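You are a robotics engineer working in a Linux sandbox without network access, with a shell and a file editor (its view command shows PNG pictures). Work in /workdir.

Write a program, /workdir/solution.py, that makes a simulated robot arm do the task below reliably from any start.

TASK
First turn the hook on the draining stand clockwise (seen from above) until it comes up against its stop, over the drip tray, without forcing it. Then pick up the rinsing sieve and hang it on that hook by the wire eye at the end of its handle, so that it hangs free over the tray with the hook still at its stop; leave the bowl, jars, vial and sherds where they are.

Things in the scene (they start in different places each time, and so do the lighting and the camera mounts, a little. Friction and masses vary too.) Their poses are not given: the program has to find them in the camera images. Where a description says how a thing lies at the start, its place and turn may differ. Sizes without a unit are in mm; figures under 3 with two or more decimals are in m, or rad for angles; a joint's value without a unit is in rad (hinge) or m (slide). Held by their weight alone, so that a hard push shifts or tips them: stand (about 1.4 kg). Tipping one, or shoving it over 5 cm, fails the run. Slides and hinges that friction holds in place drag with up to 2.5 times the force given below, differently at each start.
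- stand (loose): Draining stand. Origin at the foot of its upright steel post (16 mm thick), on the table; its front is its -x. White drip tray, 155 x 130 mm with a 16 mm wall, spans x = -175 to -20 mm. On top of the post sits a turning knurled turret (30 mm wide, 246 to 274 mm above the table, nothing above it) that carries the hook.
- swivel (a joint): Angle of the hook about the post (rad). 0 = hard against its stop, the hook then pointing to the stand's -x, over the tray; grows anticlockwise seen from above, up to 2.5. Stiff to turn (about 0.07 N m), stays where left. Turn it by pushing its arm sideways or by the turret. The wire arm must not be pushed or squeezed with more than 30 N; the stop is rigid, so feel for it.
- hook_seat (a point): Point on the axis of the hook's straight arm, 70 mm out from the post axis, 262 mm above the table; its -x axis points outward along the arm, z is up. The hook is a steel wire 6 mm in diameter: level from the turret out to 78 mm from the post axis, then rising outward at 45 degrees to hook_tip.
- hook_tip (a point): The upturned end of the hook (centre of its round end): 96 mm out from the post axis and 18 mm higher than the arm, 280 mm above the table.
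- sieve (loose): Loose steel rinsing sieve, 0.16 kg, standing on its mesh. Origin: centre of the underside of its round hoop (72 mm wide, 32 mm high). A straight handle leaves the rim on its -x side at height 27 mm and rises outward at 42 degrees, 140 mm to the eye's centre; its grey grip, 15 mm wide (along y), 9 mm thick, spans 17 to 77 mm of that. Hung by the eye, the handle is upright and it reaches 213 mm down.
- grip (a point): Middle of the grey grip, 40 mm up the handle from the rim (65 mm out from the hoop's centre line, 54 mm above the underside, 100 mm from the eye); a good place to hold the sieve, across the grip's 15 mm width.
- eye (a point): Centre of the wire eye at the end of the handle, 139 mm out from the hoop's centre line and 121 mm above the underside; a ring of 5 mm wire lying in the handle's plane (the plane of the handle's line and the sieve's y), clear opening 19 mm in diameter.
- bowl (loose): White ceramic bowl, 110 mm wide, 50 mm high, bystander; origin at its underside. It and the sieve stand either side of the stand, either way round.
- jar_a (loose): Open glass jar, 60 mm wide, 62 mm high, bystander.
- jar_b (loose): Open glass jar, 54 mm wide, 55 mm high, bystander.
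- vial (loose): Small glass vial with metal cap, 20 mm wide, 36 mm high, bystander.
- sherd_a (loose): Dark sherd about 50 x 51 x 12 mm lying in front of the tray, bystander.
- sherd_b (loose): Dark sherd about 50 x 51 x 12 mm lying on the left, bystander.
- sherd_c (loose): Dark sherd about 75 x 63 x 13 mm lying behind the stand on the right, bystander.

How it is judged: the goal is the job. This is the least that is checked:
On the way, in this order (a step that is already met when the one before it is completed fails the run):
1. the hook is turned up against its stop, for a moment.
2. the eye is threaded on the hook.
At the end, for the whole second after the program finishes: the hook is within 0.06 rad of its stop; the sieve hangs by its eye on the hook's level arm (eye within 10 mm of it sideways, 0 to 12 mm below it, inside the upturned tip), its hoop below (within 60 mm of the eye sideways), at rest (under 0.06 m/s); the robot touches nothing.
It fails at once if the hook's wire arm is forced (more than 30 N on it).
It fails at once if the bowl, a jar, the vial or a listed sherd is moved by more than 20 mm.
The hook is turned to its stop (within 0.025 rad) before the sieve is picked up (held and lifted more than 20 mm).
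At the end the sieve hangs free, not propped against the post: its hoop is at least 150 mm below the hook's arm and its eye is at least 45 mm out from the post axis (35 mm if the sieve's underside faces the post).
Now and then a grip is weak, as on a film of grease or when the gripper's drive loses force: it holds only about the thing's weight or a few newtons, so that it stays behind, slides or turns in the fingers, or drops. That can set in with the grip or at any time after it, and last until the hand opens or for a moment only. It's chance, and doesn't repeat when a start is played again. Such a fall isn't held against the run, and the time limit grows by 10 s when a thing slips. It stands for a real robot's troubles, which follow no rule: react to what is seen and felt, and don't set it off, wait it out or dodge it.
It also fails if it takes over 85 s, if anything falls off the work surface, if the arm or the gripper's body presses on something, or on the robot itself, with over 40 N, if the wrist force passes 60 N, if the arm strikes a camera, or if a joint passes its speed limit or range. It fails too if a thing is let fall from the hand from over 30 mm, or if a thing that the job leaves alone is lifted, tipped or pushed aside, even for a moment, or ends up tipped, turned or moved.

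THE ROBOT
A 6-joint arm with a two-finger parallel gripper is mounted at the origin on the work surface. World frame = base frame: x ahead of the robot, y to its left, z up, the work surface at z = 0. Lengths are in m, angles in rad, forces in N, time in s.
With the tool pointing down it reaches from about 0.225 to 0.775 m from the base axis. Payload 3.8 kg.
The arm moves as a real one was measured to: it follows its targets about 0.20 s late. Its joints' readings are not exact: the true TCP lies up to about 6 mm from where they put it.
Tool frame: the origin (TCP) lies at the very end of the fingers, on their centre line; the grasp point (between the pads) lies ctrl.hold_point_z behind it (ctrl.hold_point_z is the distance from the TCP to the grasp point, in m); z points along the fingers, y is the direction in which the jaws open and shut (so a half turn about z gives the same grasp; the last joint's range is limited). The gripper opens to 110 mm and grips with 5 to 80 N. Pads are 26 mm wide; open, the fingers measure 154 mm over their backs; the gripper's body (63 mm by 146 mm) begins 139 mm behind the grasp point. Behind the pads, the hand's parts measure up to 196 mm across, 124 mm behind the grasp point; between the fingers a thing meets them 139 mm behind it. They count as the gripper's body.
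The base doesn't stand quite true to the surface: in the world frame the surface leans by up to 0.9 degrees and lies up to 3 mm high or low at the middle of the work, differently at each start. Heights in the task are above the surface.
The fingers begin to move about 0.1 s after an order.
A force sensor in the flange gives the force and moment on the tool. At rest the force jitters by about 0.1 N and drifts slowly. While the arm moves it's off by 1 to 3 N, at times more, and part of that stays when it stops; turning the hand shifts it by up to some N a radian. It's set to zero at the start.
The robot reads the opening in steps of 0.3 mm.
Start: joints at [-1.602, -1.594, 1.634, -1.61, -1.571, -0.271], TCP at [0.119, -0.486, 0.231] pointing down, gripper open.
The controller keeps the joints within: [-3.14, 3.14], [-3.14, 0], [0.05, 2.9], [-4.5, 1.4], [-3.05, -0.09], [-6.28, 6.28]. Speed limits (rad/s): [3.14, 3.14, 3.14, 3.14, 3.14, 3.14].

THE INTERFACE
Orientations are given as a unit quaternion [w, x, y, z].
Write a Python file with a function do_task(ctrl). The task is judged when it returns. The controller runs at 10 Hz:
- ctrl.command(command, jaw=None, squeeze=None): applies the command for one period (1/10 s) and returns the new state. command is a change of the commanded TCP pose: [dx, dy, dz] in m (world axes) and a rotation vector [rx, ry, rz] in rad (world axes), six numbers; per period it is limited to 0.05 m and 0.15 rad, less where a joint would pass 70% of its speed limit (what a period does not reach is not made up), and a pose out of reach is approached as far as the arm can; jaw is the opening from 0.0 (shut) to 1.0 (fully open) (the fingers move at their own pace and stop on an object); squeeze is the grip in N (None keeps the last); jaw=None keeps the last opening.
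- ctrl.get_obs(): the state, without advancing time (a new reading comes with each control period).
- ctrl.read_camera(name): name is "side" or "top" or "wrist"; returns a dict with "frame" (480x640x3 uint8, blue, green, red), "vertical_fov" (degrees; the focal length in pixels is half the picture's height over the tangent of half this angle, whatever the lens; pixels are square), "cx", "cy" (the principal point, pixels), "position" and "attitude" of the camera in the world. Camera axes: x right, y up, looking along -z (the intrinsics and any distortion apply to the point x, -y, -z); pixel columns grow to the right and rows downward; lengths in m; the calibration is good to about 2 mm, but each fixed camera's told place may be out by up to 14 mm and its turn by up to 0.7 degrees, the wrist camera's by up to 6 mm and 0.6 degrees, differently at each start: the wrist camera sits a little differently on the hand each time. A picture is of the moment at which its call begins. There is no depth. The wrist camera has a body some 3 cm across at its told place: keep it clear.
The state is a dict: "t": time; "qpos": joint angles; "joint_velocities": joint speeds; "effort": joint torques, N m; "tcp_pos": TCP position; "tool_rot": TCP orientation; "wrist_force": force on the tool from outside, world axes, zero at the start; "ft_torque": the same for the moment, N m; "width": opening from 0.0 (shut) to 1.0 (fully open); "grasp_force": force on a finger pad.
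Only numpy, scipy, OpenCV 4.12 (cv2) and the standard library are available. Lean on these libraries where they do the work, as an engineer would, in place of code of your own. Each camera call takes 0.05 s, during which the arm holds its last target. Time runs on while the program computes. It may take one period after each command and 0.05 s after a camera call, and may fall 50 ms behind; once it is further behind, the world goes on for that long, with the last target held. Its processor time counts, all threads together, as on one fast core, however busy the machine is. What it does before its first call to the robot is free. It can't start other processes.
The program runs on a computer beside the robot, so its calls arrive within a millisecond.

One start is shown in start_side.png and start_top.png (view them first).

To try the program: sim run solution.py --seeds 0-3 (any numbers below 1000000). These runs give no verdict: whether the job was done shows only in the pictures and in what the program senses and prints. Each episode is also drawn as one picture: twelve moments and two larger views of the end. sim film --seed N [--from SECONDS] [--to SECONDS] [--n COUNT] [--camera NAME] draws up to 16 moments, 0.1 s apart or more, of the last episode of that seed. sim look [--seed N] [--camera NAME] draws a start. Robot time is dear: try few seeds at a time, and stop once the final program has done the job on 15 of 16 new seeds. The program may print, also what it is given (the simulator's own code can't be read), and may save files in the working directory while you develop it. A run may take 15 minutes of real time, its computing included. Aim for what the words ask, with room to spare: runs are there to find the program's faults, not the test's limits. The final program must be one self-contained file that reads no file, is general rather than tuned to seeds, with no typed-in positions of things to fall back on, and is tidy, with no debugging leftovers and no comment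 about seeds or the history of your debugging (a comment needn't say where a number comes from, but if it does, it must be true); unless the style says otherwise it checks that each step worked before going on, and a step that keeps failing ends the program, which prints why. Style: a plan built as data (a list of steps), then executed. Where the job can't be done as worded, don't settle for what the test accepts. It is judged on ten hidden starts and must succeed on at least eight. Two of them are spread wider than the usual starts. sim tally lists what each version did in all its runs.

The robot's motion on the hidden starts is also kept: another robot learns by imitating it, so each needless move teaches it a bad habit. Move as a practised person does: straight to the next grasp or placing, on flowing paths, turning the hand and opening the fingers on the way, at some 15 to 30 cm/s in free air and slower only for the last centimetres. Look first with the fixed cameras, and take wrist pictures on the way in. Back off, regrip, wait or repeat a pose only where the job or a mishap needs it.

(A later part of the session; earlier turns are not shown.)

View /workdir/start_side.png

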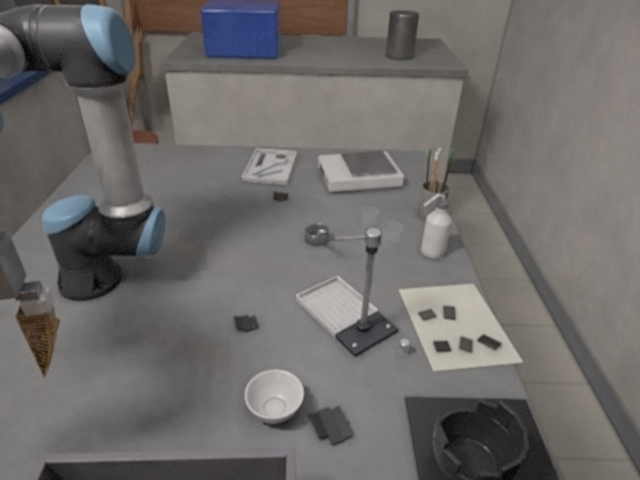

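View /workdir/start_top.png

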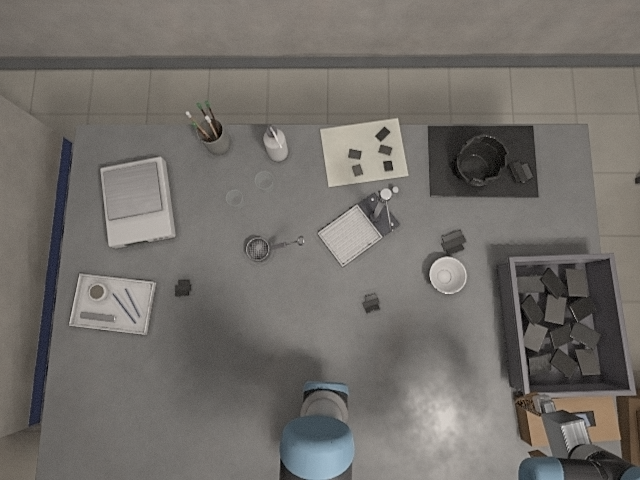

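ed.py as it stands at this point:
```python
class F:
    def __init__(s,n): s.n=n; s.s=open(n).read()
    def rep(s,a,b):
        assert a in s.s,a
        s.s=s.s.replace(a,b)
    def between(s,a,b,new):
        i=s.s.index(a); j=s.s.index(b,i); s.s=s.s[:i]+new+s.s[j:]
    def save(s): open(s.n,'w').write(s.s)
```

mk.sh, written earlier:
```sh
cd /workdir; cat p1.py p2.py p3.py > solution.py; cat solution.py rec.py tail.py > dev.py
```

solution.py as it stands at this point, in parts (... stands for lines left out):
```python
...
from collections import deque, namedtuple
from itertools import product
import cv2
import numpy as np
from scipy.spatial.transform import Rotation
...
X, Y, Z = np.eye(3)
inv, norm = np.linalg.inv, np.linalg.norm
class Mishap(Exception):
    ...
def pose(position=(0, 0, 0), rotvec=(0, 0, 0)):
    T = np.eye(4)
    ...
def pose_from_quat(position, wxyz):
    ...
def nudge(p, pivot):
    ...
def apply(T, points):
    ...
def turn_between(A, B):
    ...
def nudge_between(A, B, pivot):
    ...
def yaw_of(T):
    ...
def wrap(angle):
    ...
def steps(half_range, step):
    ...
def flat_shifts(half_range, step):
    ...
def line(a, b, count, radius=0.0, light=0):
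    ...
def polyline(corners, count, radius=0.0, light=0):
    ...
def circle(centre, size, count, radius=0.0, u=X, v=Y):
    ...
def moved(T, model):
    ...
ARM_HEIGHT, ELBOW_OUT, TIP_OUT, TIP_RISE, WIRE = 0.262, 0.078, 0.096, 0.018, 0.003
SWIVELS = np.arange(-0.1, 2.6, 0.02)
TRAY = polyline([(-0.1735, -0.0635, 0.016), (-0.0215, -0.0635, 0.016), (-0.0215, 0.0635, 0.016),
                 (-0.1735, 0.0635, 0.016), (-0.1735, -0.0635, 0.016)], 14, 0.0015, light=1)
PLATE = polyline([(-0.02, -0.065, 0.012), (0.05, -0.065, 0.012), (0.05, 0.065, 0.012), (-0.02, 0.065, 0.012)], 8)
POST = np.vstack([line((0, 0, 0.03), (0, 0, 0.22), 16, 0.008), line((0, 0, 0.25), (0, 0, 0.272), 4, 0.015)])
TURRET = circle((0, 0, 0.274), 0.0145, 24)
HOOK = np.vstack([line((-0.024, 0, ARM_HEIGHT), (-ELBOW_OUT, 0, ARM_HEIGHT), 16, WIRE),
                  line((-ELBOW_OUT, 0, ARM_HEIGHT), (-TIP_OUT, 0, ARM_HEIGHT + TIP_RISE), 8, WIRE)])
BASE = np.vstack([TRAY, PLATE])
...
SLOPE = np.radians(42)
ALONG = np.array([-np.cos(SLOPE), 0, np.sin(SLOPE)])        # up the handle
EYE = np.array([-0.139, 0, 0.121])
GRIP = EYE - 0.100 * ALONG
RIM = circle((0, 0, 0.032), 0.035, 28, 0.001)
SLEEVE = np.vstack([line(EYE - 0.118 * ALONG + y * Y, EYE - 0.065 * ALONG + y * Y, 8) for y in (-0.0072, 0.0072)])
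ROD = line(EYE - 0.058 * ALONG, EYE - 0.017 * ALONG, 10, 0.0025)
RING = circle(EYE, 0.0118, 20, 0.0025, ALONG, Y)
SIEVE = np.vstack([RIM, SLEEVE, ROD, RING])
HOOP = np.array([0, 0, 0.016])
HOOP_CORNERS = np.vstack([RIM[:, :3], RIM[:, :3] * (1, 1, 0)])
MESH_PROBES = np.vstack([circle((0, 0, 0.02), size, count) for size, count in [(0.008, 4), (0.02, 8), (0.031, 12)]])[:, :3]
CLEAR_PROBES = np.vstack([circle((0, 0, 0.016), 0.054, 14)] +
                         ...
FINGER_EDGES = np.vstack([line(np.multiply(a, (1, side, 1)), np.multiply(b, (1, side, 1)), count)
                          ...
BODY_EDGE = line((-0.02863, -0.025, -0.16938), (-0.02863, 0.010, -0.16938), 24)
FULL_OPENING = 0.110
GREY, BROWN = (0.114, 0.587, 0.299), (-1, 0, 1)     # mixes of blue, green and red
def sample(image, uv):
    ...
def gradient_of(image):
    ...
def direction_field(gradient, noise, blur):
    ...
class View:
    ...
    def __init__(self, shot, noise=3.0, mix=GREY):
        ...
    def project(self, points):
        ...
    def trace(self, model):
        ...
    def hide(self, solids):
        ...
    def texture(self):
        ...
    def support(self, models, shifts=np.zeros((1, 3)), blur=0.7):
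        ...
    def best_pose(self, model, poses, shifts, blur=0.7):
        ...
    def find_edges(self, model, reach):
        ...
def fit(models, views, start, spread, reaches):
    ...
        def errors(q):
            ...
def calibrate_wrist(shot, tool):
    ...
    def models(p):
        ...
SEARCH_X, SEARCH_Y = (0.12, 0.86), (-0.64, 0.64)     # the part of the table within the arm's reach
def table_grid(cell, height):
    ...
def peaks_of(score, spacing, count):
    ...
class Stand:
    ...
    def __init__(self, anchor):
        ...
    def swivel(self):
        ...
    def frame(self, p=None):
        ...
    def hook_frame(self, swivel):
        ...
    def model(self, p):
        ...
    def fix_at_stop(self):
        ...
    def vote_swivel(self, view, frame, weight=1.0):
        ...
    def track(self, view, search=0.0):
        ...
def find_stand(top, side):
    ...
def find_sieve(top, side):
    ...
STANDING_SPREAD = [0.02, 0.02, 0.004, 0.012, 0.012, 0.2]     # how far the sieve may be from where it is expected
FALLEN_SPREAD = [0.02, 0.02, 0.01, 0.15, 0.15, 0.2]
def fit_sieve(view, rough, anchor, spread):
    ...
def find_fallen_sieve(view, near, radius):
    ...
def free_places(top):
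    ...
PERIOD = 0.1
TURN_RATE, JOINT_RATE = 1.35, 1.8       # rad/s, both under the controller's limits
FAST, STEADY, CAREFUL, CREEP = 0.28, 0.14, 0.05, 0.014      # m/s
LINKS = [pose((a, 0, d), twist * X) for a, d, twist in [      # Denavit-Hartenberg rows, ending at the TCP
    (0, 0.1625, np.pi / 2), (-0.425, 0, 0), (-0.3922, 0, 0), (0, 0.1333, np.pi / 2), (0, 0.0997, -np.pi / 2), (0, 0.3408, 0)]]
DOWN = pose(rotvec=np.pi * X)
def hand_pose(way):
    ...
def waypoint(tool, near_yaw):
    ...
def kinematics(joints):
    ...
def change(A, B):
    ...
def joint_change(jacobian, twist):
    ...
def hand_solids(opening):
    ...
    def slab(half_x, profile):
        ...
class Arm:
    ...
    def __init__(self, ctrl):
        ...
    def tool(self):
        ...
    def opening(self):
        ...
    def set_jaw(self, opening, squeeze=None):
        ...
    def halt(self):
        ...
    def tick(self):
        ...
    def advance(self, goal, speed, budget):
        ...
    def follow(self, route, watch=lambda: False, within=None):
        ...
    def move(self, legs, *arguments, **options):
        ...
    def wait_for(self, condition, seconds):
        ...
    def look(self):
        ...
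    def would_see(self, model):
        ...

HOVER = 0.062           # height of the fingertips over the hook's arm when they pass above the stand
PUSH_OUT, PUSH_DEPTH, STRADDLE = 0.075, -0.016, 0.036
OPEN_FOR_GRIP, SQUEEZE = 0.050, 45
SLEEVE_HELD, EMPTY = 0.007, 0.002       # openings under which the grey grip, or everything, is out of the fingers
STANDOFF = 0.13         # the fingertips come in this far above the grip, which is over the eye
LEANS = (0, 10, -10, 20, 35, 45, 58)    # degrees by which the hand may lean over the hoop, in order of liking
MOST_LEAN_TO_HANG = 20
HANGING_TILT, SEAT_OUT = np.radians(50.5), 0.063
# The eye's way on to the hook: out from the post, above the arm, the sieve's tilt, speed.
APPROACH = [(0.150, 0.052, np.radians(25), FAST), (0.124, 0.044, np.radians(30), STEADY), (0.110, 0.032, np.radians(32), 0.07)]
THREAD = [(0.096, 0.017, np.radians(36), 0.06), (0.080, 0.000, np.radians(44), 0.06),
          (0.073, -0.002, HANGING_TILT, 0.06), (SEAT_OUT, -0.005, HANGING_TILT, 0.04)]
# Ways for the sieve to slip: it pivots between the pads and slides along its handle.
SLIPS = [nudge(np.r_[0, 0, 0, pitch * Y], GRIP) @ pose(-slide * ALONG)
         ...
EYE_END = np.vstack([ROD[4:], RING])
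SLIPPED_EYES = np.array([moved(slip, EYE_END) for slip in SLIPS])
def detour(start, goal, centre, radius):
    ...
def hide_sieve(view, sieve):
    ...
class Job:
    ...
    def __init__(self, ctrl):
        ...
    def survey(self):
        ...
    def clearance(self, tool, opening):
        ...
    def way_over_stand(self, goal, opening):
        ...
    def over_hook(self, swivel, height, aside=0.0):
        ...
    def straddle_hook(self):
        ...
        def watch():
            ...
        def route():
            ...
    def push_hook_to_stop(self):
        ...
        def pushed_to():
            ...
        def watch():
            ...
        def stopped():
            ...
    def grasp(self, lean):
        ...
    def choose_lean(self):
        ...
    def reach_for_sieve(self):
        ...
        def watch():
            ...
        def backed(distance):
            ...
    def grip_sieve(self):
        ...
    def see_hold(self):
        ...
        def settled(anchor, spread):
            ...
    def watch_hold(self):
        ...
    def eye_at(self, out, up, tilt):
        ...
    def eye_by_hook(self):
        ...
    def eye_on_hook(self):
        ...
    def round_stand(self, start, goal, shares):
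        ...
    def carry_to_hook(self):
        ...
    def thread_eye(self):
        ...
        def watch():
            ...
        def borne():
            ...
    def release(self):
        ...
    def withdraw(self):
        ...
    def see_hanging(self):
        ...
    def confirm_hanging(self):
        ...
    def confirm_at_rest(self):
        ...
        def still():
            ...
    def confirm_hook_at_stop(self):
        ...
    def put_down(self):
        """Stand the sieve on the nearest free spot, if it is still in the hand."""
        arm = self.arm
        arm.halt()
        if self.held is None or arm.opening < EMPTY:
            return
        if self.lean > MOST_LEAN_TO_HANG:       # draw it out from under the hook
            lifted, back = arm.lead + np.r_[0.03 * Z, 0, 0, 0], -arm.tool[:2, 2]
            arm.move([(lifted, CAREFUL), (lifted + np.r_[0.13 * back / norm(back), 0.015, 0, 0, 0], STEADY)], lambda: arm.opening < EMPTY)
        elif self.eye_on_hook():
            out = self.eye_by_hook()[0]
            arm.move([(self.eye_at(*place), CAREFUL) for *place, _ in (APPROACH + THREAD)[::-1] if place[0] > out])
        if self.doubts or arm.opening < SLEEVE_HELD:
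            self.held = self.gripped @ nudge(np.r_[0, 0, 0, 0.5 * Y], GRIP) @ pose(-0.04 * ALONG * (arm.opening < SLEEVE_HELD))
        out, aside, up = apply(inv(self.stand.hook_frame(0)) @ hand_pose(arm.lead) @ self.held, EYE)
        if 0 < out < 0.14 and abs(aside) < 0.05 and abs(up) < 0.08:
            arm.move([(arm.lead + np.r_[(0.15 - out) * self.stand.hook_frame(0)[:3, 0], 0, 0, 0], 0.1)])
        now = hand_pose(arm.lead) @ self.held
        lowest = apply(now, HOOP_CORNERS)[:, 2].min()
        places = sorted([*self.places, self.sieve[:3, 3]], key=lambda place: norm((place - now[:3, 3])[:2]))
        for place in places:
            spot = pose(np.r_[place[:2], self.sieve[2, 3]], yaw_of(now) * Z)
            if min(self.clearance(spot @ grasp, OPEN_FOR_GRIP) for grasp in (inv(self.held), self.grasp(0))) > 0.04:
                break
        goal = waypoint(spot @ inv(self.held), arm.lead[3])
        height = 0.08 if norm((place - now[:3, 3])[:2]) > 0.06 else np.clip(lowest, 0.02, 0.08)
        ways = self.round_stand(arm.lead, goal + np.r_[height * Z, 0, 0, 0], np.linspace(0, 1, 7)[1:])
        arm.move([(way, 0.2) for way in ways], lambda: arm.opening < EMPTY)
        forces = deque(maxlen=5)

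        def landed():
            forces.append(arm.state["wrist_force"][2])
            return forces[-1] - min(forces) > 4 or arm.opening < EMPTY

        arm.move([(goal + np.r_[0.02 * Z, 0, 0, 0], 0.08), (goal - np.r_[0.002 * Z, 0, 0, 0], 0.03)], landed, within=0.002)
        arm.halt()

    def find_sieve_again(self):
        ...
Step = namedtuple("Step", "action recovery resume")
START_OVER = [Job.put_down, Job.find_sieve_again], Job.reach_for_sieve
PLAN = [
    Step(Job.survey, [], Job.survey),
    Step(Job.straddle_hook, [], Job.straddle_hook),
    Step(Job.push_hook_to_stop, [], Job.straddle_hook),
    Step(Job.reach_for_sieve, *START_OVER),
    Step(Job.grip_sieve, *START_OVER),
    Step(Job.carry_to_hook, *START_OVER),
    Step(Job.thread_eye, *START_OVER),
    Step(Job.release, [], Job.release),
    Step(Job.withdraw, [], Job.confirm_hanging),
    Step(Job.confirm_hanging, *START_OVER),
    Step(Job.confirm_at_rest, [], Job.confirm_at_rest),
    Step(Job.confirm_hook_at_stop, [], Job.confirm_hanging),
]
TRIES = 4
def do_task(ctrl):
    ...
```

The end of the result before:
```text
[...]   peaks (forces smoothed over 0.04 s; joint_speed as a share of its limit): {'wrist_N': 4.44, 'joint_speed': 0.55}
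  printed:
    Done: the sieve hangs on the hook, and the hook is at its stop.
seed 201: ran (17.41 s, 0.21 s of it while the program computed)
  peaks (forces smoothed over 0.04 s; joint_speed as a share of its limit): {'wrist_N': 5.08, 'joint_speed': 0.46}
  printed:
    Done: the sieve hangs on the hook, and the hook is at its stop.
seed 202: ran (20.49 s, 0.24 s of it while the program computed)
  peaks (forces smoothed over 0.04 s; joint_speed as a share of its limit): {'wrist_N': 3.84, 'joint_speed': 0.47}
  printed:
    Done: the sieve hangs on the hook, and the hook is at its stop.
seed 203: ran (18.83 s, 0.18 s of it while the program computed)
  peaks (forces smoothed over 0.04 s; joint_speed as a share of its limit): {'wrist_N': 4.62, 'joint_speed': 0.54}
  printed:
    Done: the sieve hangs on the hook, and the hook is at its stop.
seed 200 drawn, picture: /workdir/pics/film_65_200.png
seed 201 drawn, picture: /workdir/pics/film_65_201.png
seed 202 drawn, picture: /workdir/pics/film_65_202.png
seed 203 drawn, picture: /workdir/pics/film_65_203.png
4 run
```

```bash
cd /workdir && python3 - <<'P'
from ed import F
f=F('p3.py')
f.rep("""        for place in places:
            spot = pose(np.r_[place[:2], self.sieve[2, 3]], yaw_of(now) * Z)
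""","""        table = min(self.sieve[2, 3], 0.004)    # it may have been resting on something
        for place in places:
            spot = pose(np.r_[place[:2], table], yaw_of(now) * Z)
""")
f.rep("""            arm.move([(lifted, CAREFUL), (lifted + np.r_[0.13 * back / norm(back), 0.015, 0, 0, 0], STEADY)], lambda: arm.opening < EMPTY)
""","""            drawn = lifted + np.r_[0.13 * back / norm(back), 0.015, 0, 0, 0]
            arm.move([(lifted, CAREFUL), (drawn, STEADY)], lambda: arm.opening < EMPTY)
""")
f.rep("MOST_LEAN_TO_HANG = 20\n","MOST_LEAN_TO_HANG = 20      # any more, and the hand would lie nearly flat at the hook\n")
f.save()
P
sh mk.sh; sim run solution.py --seeds 204-207
cat > ends.py <<'P'
import sys,cv2,glob,numpy as np,os
L=[]
for s in sys.argv[1:]:
    im=cv2.imread(max(glob.glob(f'pics/film_*_{s}.png'),key=os.path.getmtime))[675:].copy()
    cv2.putText(im,s,(5,440),0,1,(0,255,255),2); L.append(cv2.resize(im,None,fx=.8,fy=.8))
cv2.imwrite('m.png',np.vstack([np.hstack(L[i:i+2]) for i in range(0,len(L),2)]))
P
python3 ends.py 200 201 202 203 204 205 206 207
```

View /workdir/m.png

```text
seed 204: ran (19.42 s, 0.23 s of it while the program computed)
  peaks (forces smoothed over 0.04 s; joint_speed as a share of its limit): {'wrist_N': 3.82, 'joint_speed': 0.5}
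  printed:
    Done: the sieve hangs on the hook, and the hook is at its stop.
seed 205: ran (16.9 s, 0.2 s of it while the program computed)
  peaks (forces smoothed over 0.04 s; joint_speed as a share of its limit): {'wrist_N': 3.2, 'joint_speed': 0.46}
  printed:
    Done: the sieve hangs on the hook, and the hook is at its stop.
seed 206: ran (20.15 s, 0.2 s of it while the program computed)
  peaks (forces smoothed over 0.04 s; joint_speed as a share of its limit): {'wrist_N': 4.16, 'joint_speed': 0.57}
  printed:
    Done: the sieve hangs on the hook, and the hook is at its stop.
seed 207: ran (17.51 s, 0.21 s of it while the program computed)
  peaks (forces smoothed over 0.04 s; joint_speed as a share of its limit): {'wrist_N': 4.6, 'joint_speed': 0.47}
  printed:
    Done: the sieve hangs on the hook, and the hook is at its stop.
seed 204 drawn, picture: /workdir/pics/film_69_204.png
seed 205 drawn, picture: /workdir/pics/film_69_205.png
seed 206 drawn, picture: /workdir/pics/film_69_206.png
seed 207 drawn, picture: /workdir/pics/film_69_207.png
4 run
```

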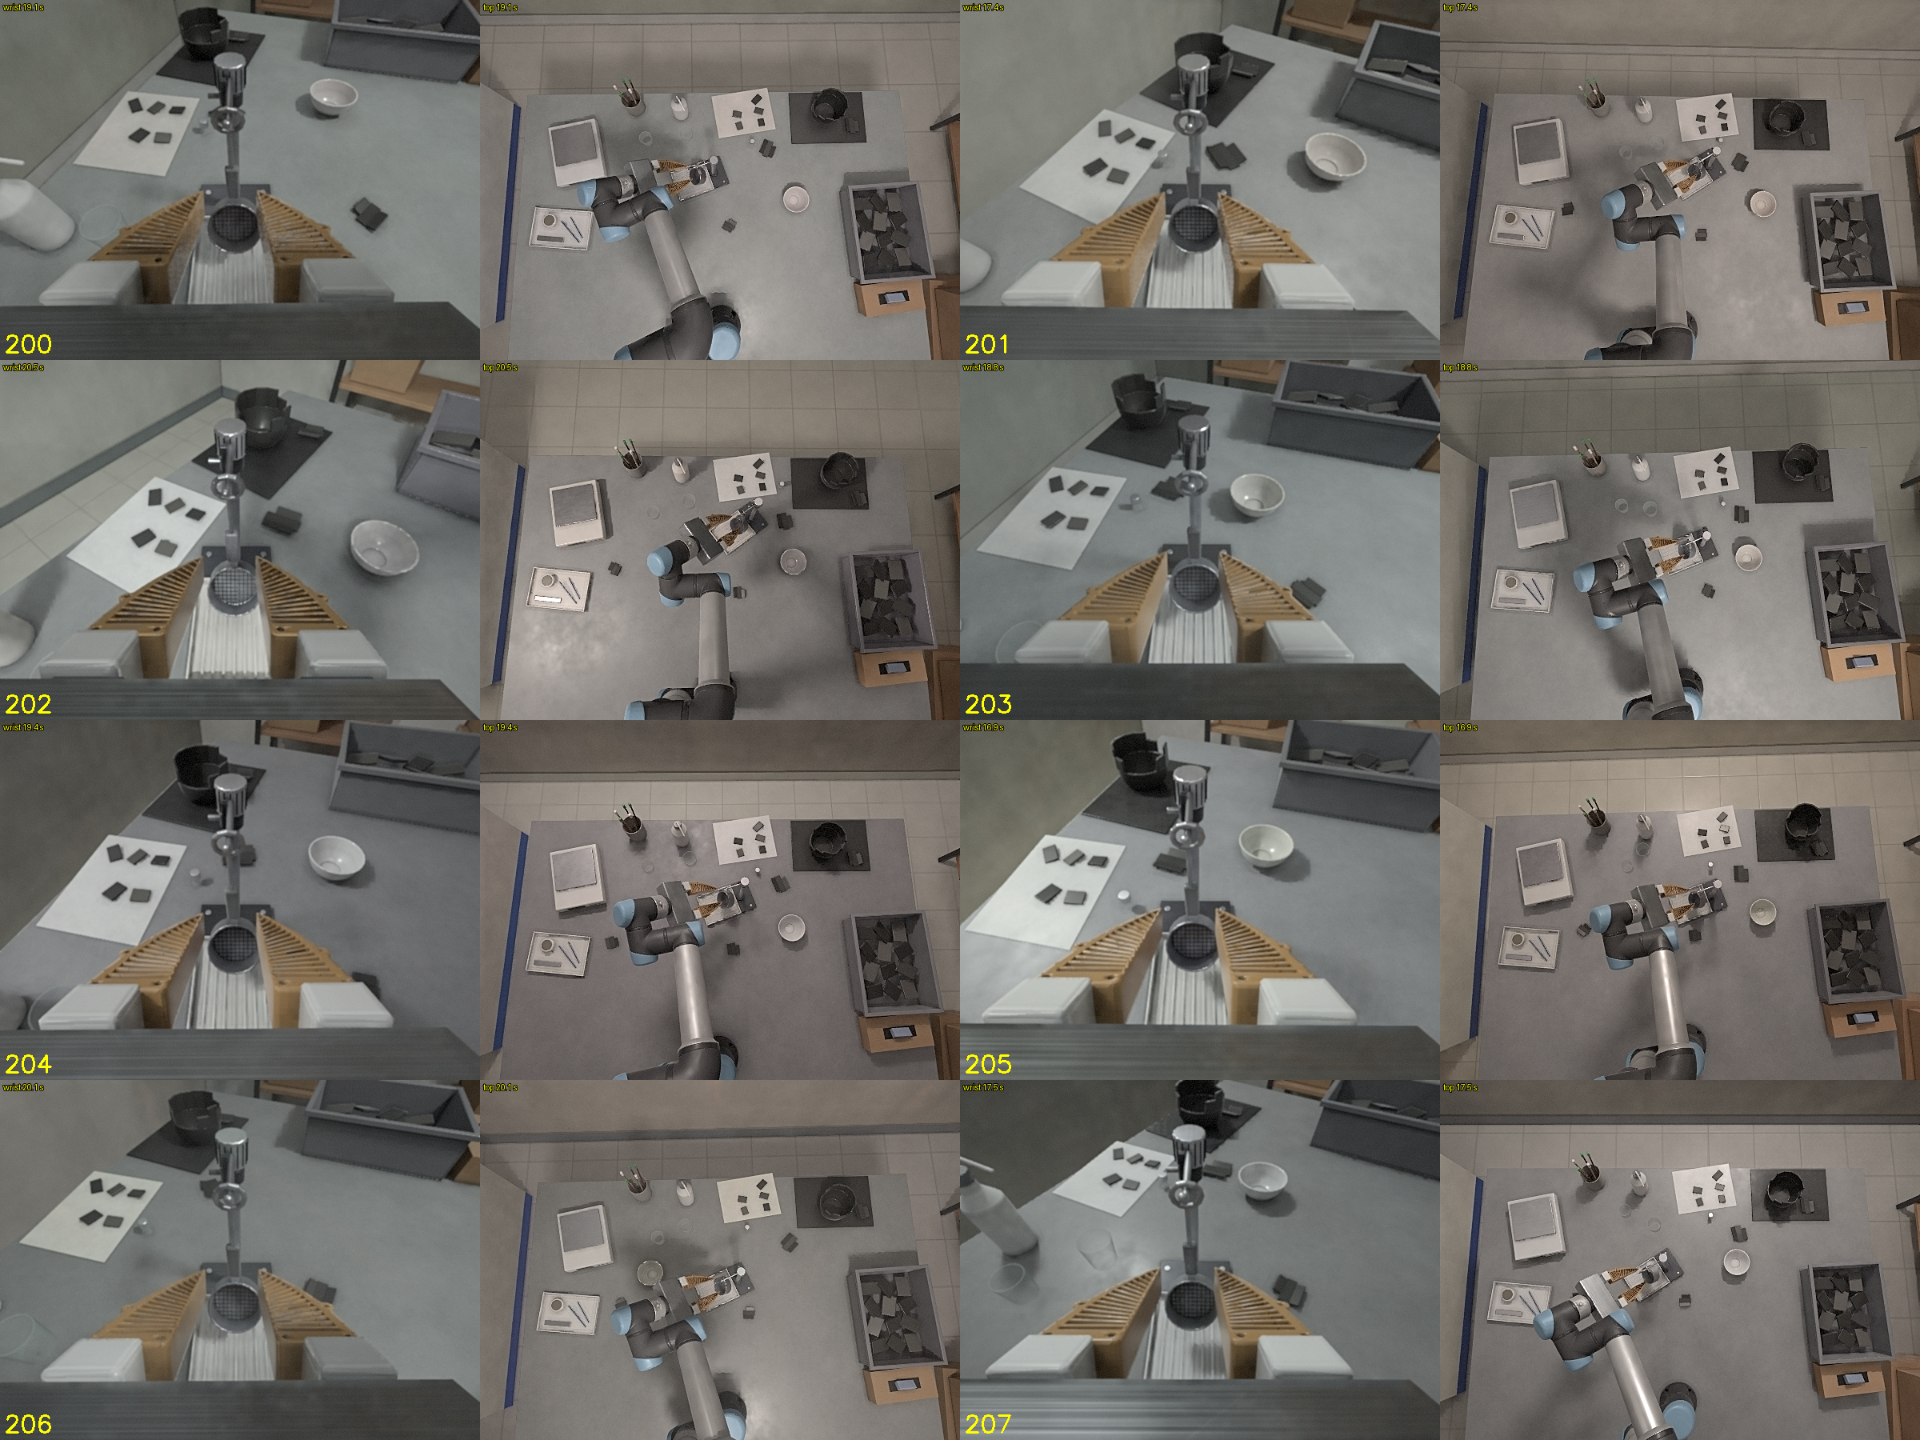

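```bash
cd /workdir && sim run solution.py --seeds 208-211 | grep -v drawn
```

```text
seed 208: ran (19.24 s, 0.24 s of it while the program computed)
  peaks (forces smoothed over 0.04 s; joint_speed as a share of its limit): {'wrist_N': 4.05, 'joint_speed': 0.47}
  printed:
    Done: the sieve hangs on the hook, and the hook is at its stop.
seed 209: ran (17.99 s, 0.24 s of it while the program computed)
  peaks (forces smoothed over 0.04 s; joint_speed as a share of its limit): {'wrist_N': 3.85, 'joint_speed': 0.46}
  printed:
    Done: the sieve hangs on the hook, and the hook is at its stop.
seed 210: ran (16.69 s, 0.24 s of it while the program computed)
  peaks (forces smoothed over 0.04 s; joint_speed as a share of its limit): {'wrist_N': 4.89, 'joint_speed': 0.47}
  printed:
    Done: the sieve hangs on the hook, and the hook is at its stop.
seed 211: ran (17.86 s, 0.31 s of it while the program computed)
  peaks (forces smoothed over 0.04 s; joint_speed as a share of its limit): {'wrist_N': 5.15, 'joint_speed': 0.47}
  printed:
    Done: the sieve hangs on the hook, and the hook is at its stop.
4 run
```

```bash
cd /workdir && sim run solution.py --seeds 212-215 | grep -v drawn; python3 ends.py 208 209 210 211 212 213 214 215
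```

View /workdir/m.png

```text
seed 212: ran (18.71 s, 0.21 s of it while the program computed)
  peaks (forces smoothed over 0.04 s; joint_speed as a share of its limit): {'wrist_N': 3.21, 'joint_speed': 0.44}
  printed:
    Done: the sieve hangs on the hook, and the hook is at its stop.
seed 213: ran (17.57 s, 0.23 s of it while the program computed)
  peaks (forces smoothed over 0.04 s; joint_speed as a share of its limit): {'wrist_N': 3.85, 'joint_speed': 0.45}
  printed:
    Done: the sieve hangs on the hook, and the hook is at its stop.
seed 214: ran (18.46 s, 0.21 s of it while the program computed)
  peaks (forces smoothed over 0.04 s; joint_speed as a share of its limit): {'wrist_N': 6.01, 'joint_speed': 0.46}
  printed:
    Done: the sieve hangs on the hook, and the hook is at its stop.
seed 215: ran (19.06 s, 0.16 s of it while the program computed)
  peaks (forces smoothed over 0.04 s; joint_speed as a share of its limit): {'wrist_N': 3.81, 'joint_speed': 0.47}
  printed:
    Done: the sieve hangs on the hook, and the hook is at its stop.
4 run
```

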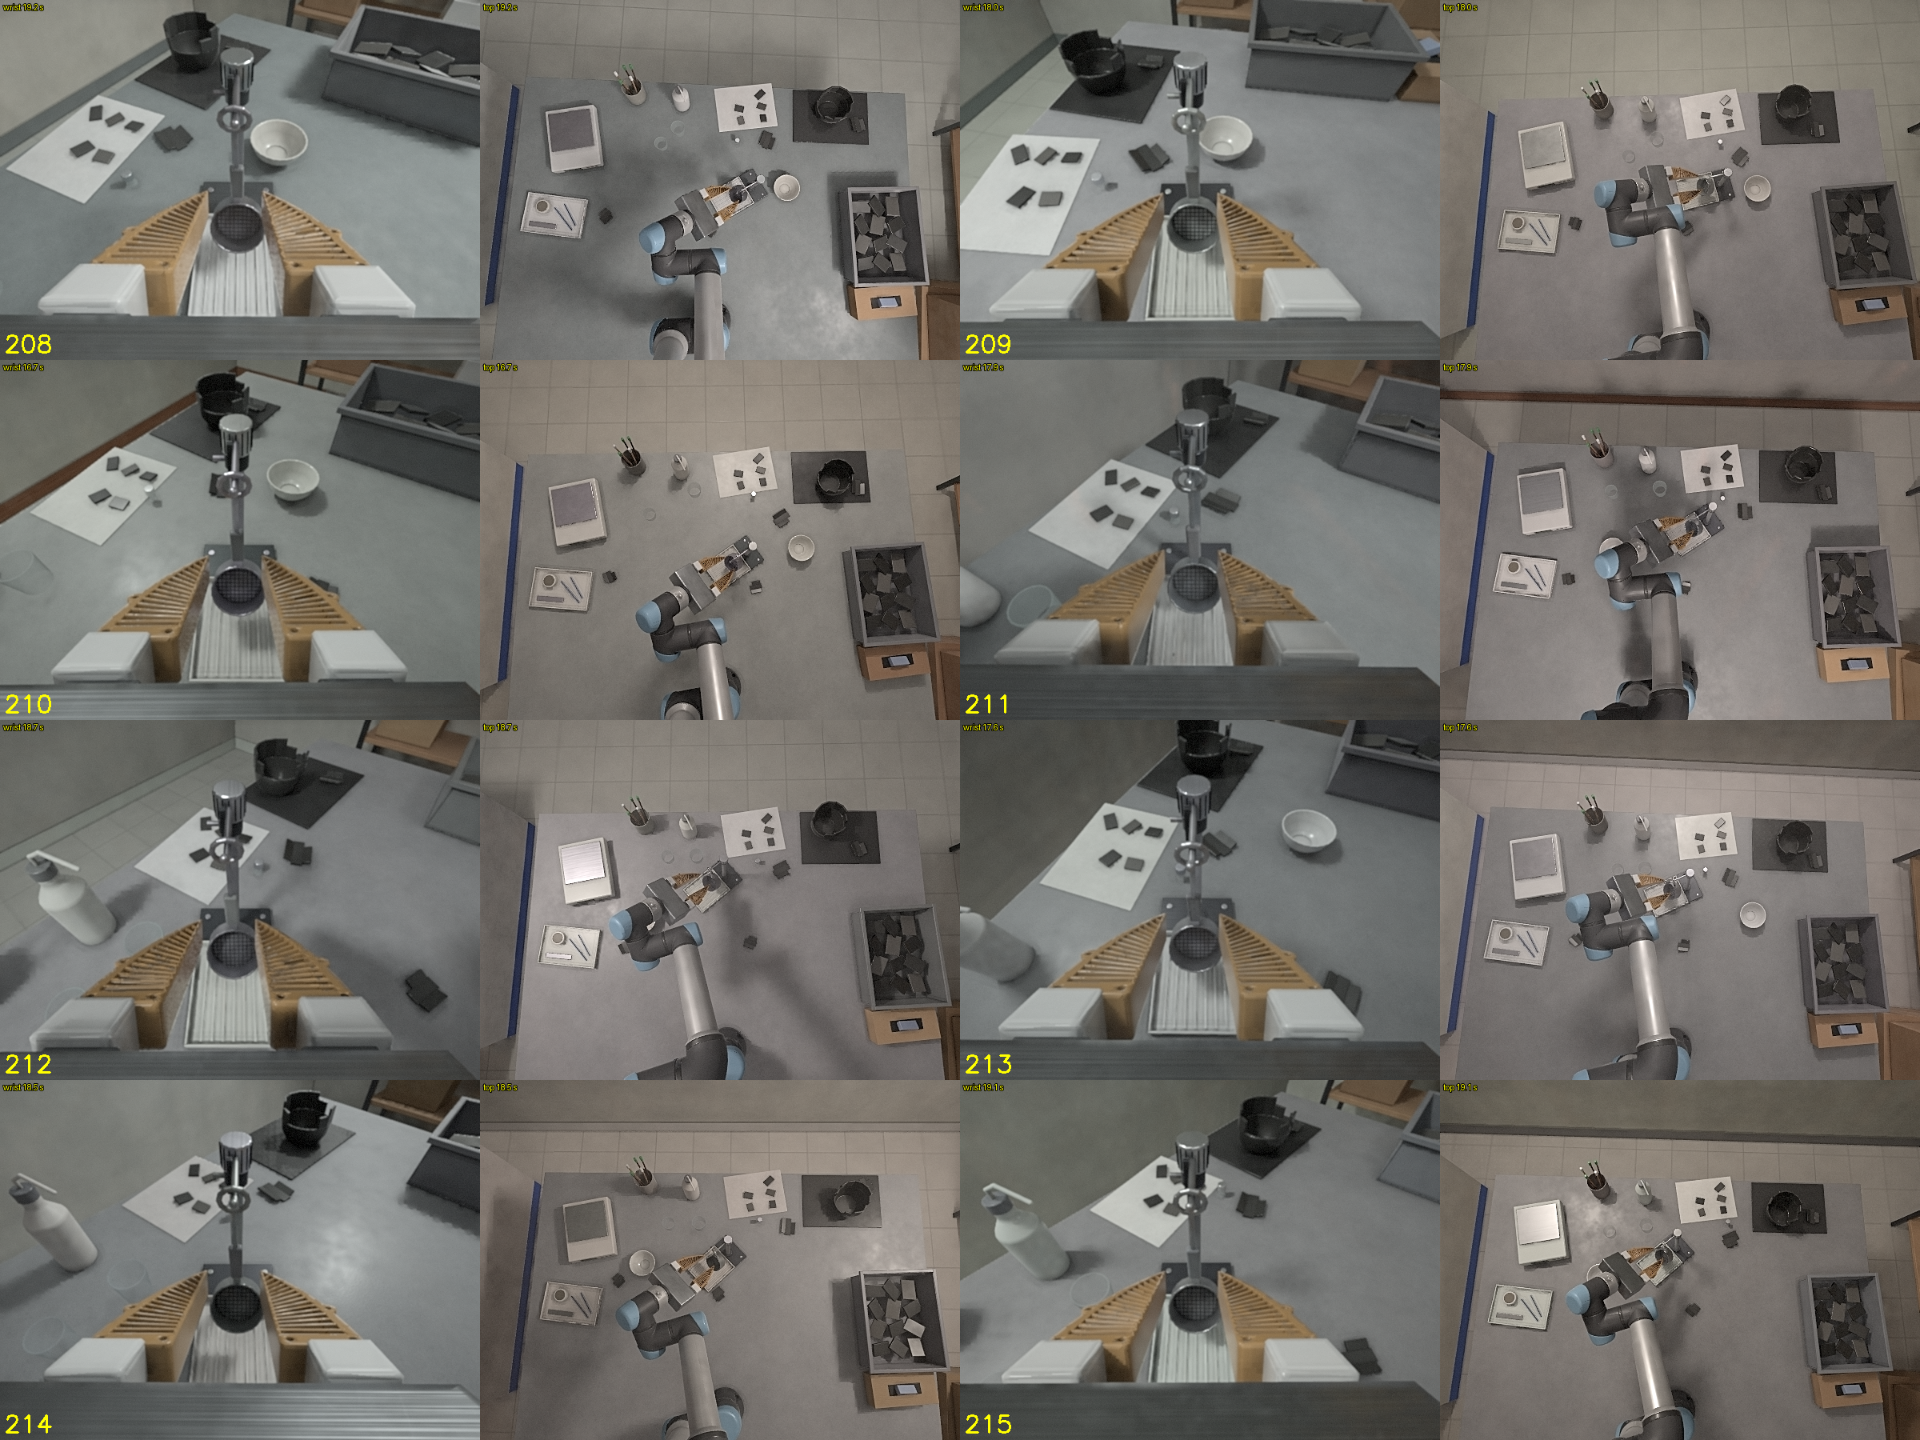

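```bash
cd /workdir && sim run solution.py --seeds 216-219 | grep -v drawn; python3 ends.py 216 217 218 219; sim tally; grep -n "print\|open(\|seed" solution.py
```

View /workdir/m.png

```text
seed 216: ran (19.69 s, 0.24 s of it while the program computed)
  peaks (forces smoothed over 0.04 s; joint_speed as a share of its limit): {'wrist_N': 3.75, 'joint_speed': 0.47}
  printed:
    Done: the sieve hangs on the hook, and the hook is at its stop.
seed 217: ran (19.62 s, 0.22 s of it while the program computed)
  peaks (forces smoothed over 0.04 s; joint_speed as a share of its limit): {'wrist_N': 4.76, 'joint_speed': 0.55}
  printed:
    Done: the sieve hangs on the hook, and the hook is at its stop.
seed 218: ran (16.84 s, 0.24 s of it while the program computed)
  peaks (forces smoothed over 0.04 s; joint_speed as a share of its limit): {'wrist_N': 5.23, 'joint_speed': 0.45}
  printed:
    Done: the sieve hangs on the hook, and the hook is at its stop.
seed 219: ran (17.37 s, 0.23 s of it while the program computed)
  peaks (forces smoothed over 0.04 s; joint_speed as a share of its limit): {'wrist_N': 3.43, 'joint_speed': 0.48}
  printed:
    Done: the sieve hangs on the hook, and the hook is at its stop.
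4 run
versions 1-2: 26 runs
version 3, ex.py: 1 runs, on seeds 0; peak wrist force 1 N, highest fall 0 mm, largest shift of a thing to be left alone 0 mm
version 4, dev.py: 1 runs, on seeds 0; peak wrist force 4 N, highest fall 13 mm, largest shift of a thing to be left alone 0 mm
version 5, dev.py: 3 runs, on seeds 0-2; peak wrist force 9 N, highest fall 0 mm, largest shift of a thing to be left alone 0 mm
version 6, dev.py: 8 runs, on seeds 3-10; peak wrist force 6 N, highest fall 0 mm, largest shift of a thing to be left alone 0 mm
version 7, devf.py: 6 runs, on seeds 11-16; peak wrist force 11 N, highest fall 82 mm, largest shift of a thing to be left alone 7 mm
version 8, dev.py: 4 runs, on seeds 17-20; peak wrist force 4 N, highest fall 0 mm, largest shift of a thing to be left alone 0 mm
version 9, devf.py: 3 runs, on seeds 21-23; peak wrist force 5 N, highest fall 100 mm, largest shift of a thing to be left alone 0 mm
version 10, devf.py: 4 runs, on seeds 17-20; peak wrist force 6 N, highest fall 55 mm, largest shift of a thing to be left alone 0 mm
version 11, devf.py: 2 runs, on seeds 17,19; peak wrist force 7 N, highest fall 58 mm, largest shift of a thing to be left alone 0 mm
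version 12, devf.py: 3 runs, on seeds 17-18,20; peak wrist force 6 N, highest fall 55 mm, largest shift of a thing to be left alone 0 mm
version 13, solution.py: 4 runs, on seeds 200-203; peak wrist force 5 N, highest fall 0 mm, largest shift of a thing to be left alone 0 mm
version 14, solution.py as it stands: 16 runs, on seeds 204-219; peak wrist force 6 N, highest fall 0 mm, largest shift of a thing to be left alone 0 mm
1043:            print(f"{step.action.__name__} failed: {mishap}")
1050:                print(f"Giving up: {reason}.")
1053:    print("Done: the sieve hangs on the hook, and the hook is at its stop.")
```

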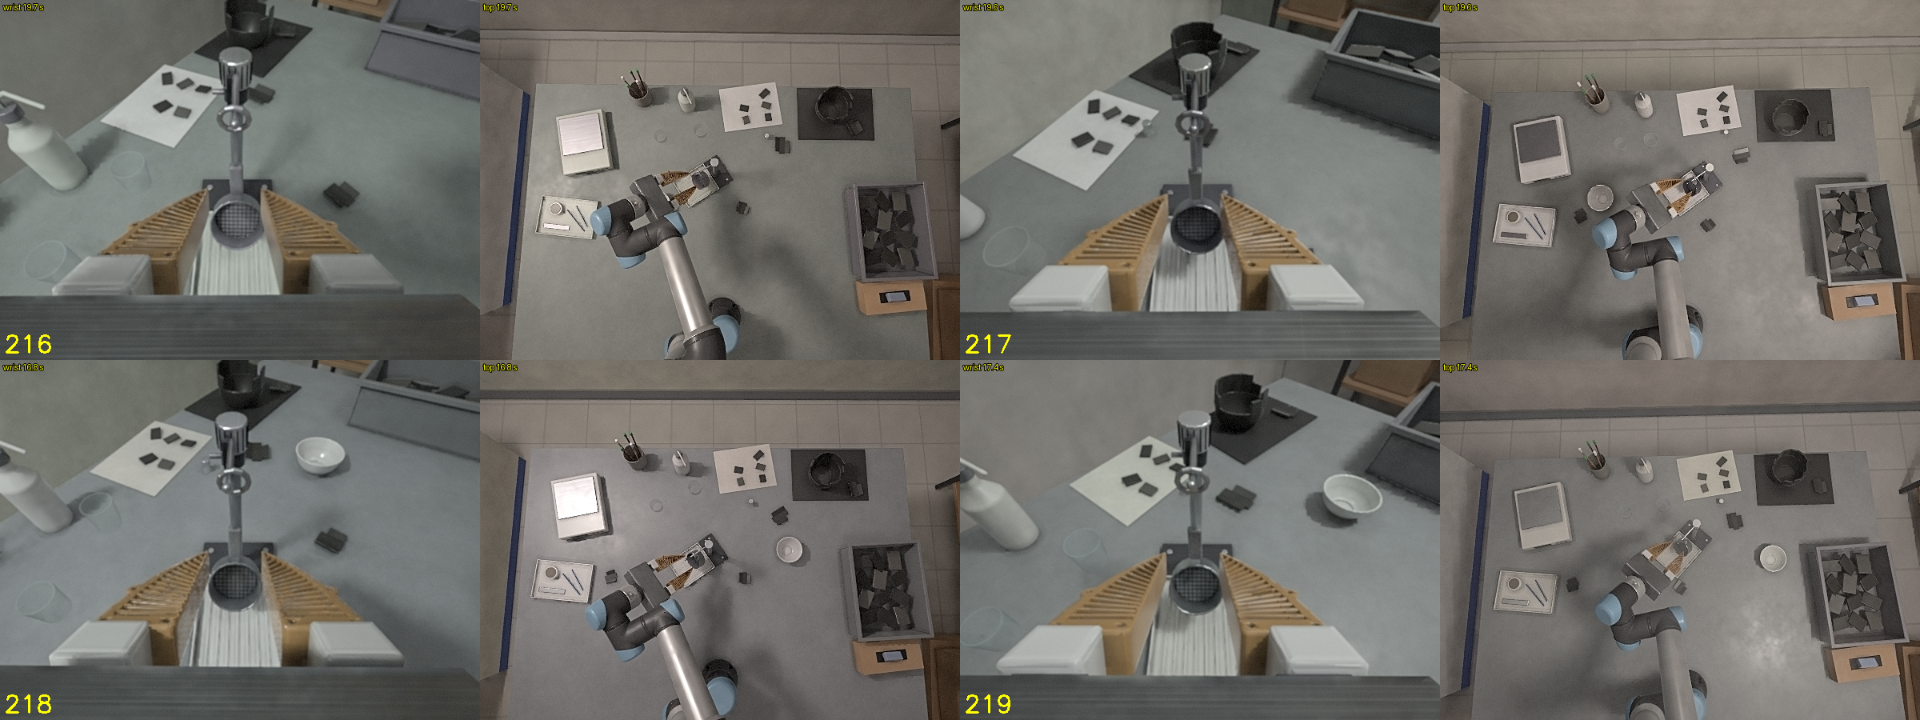

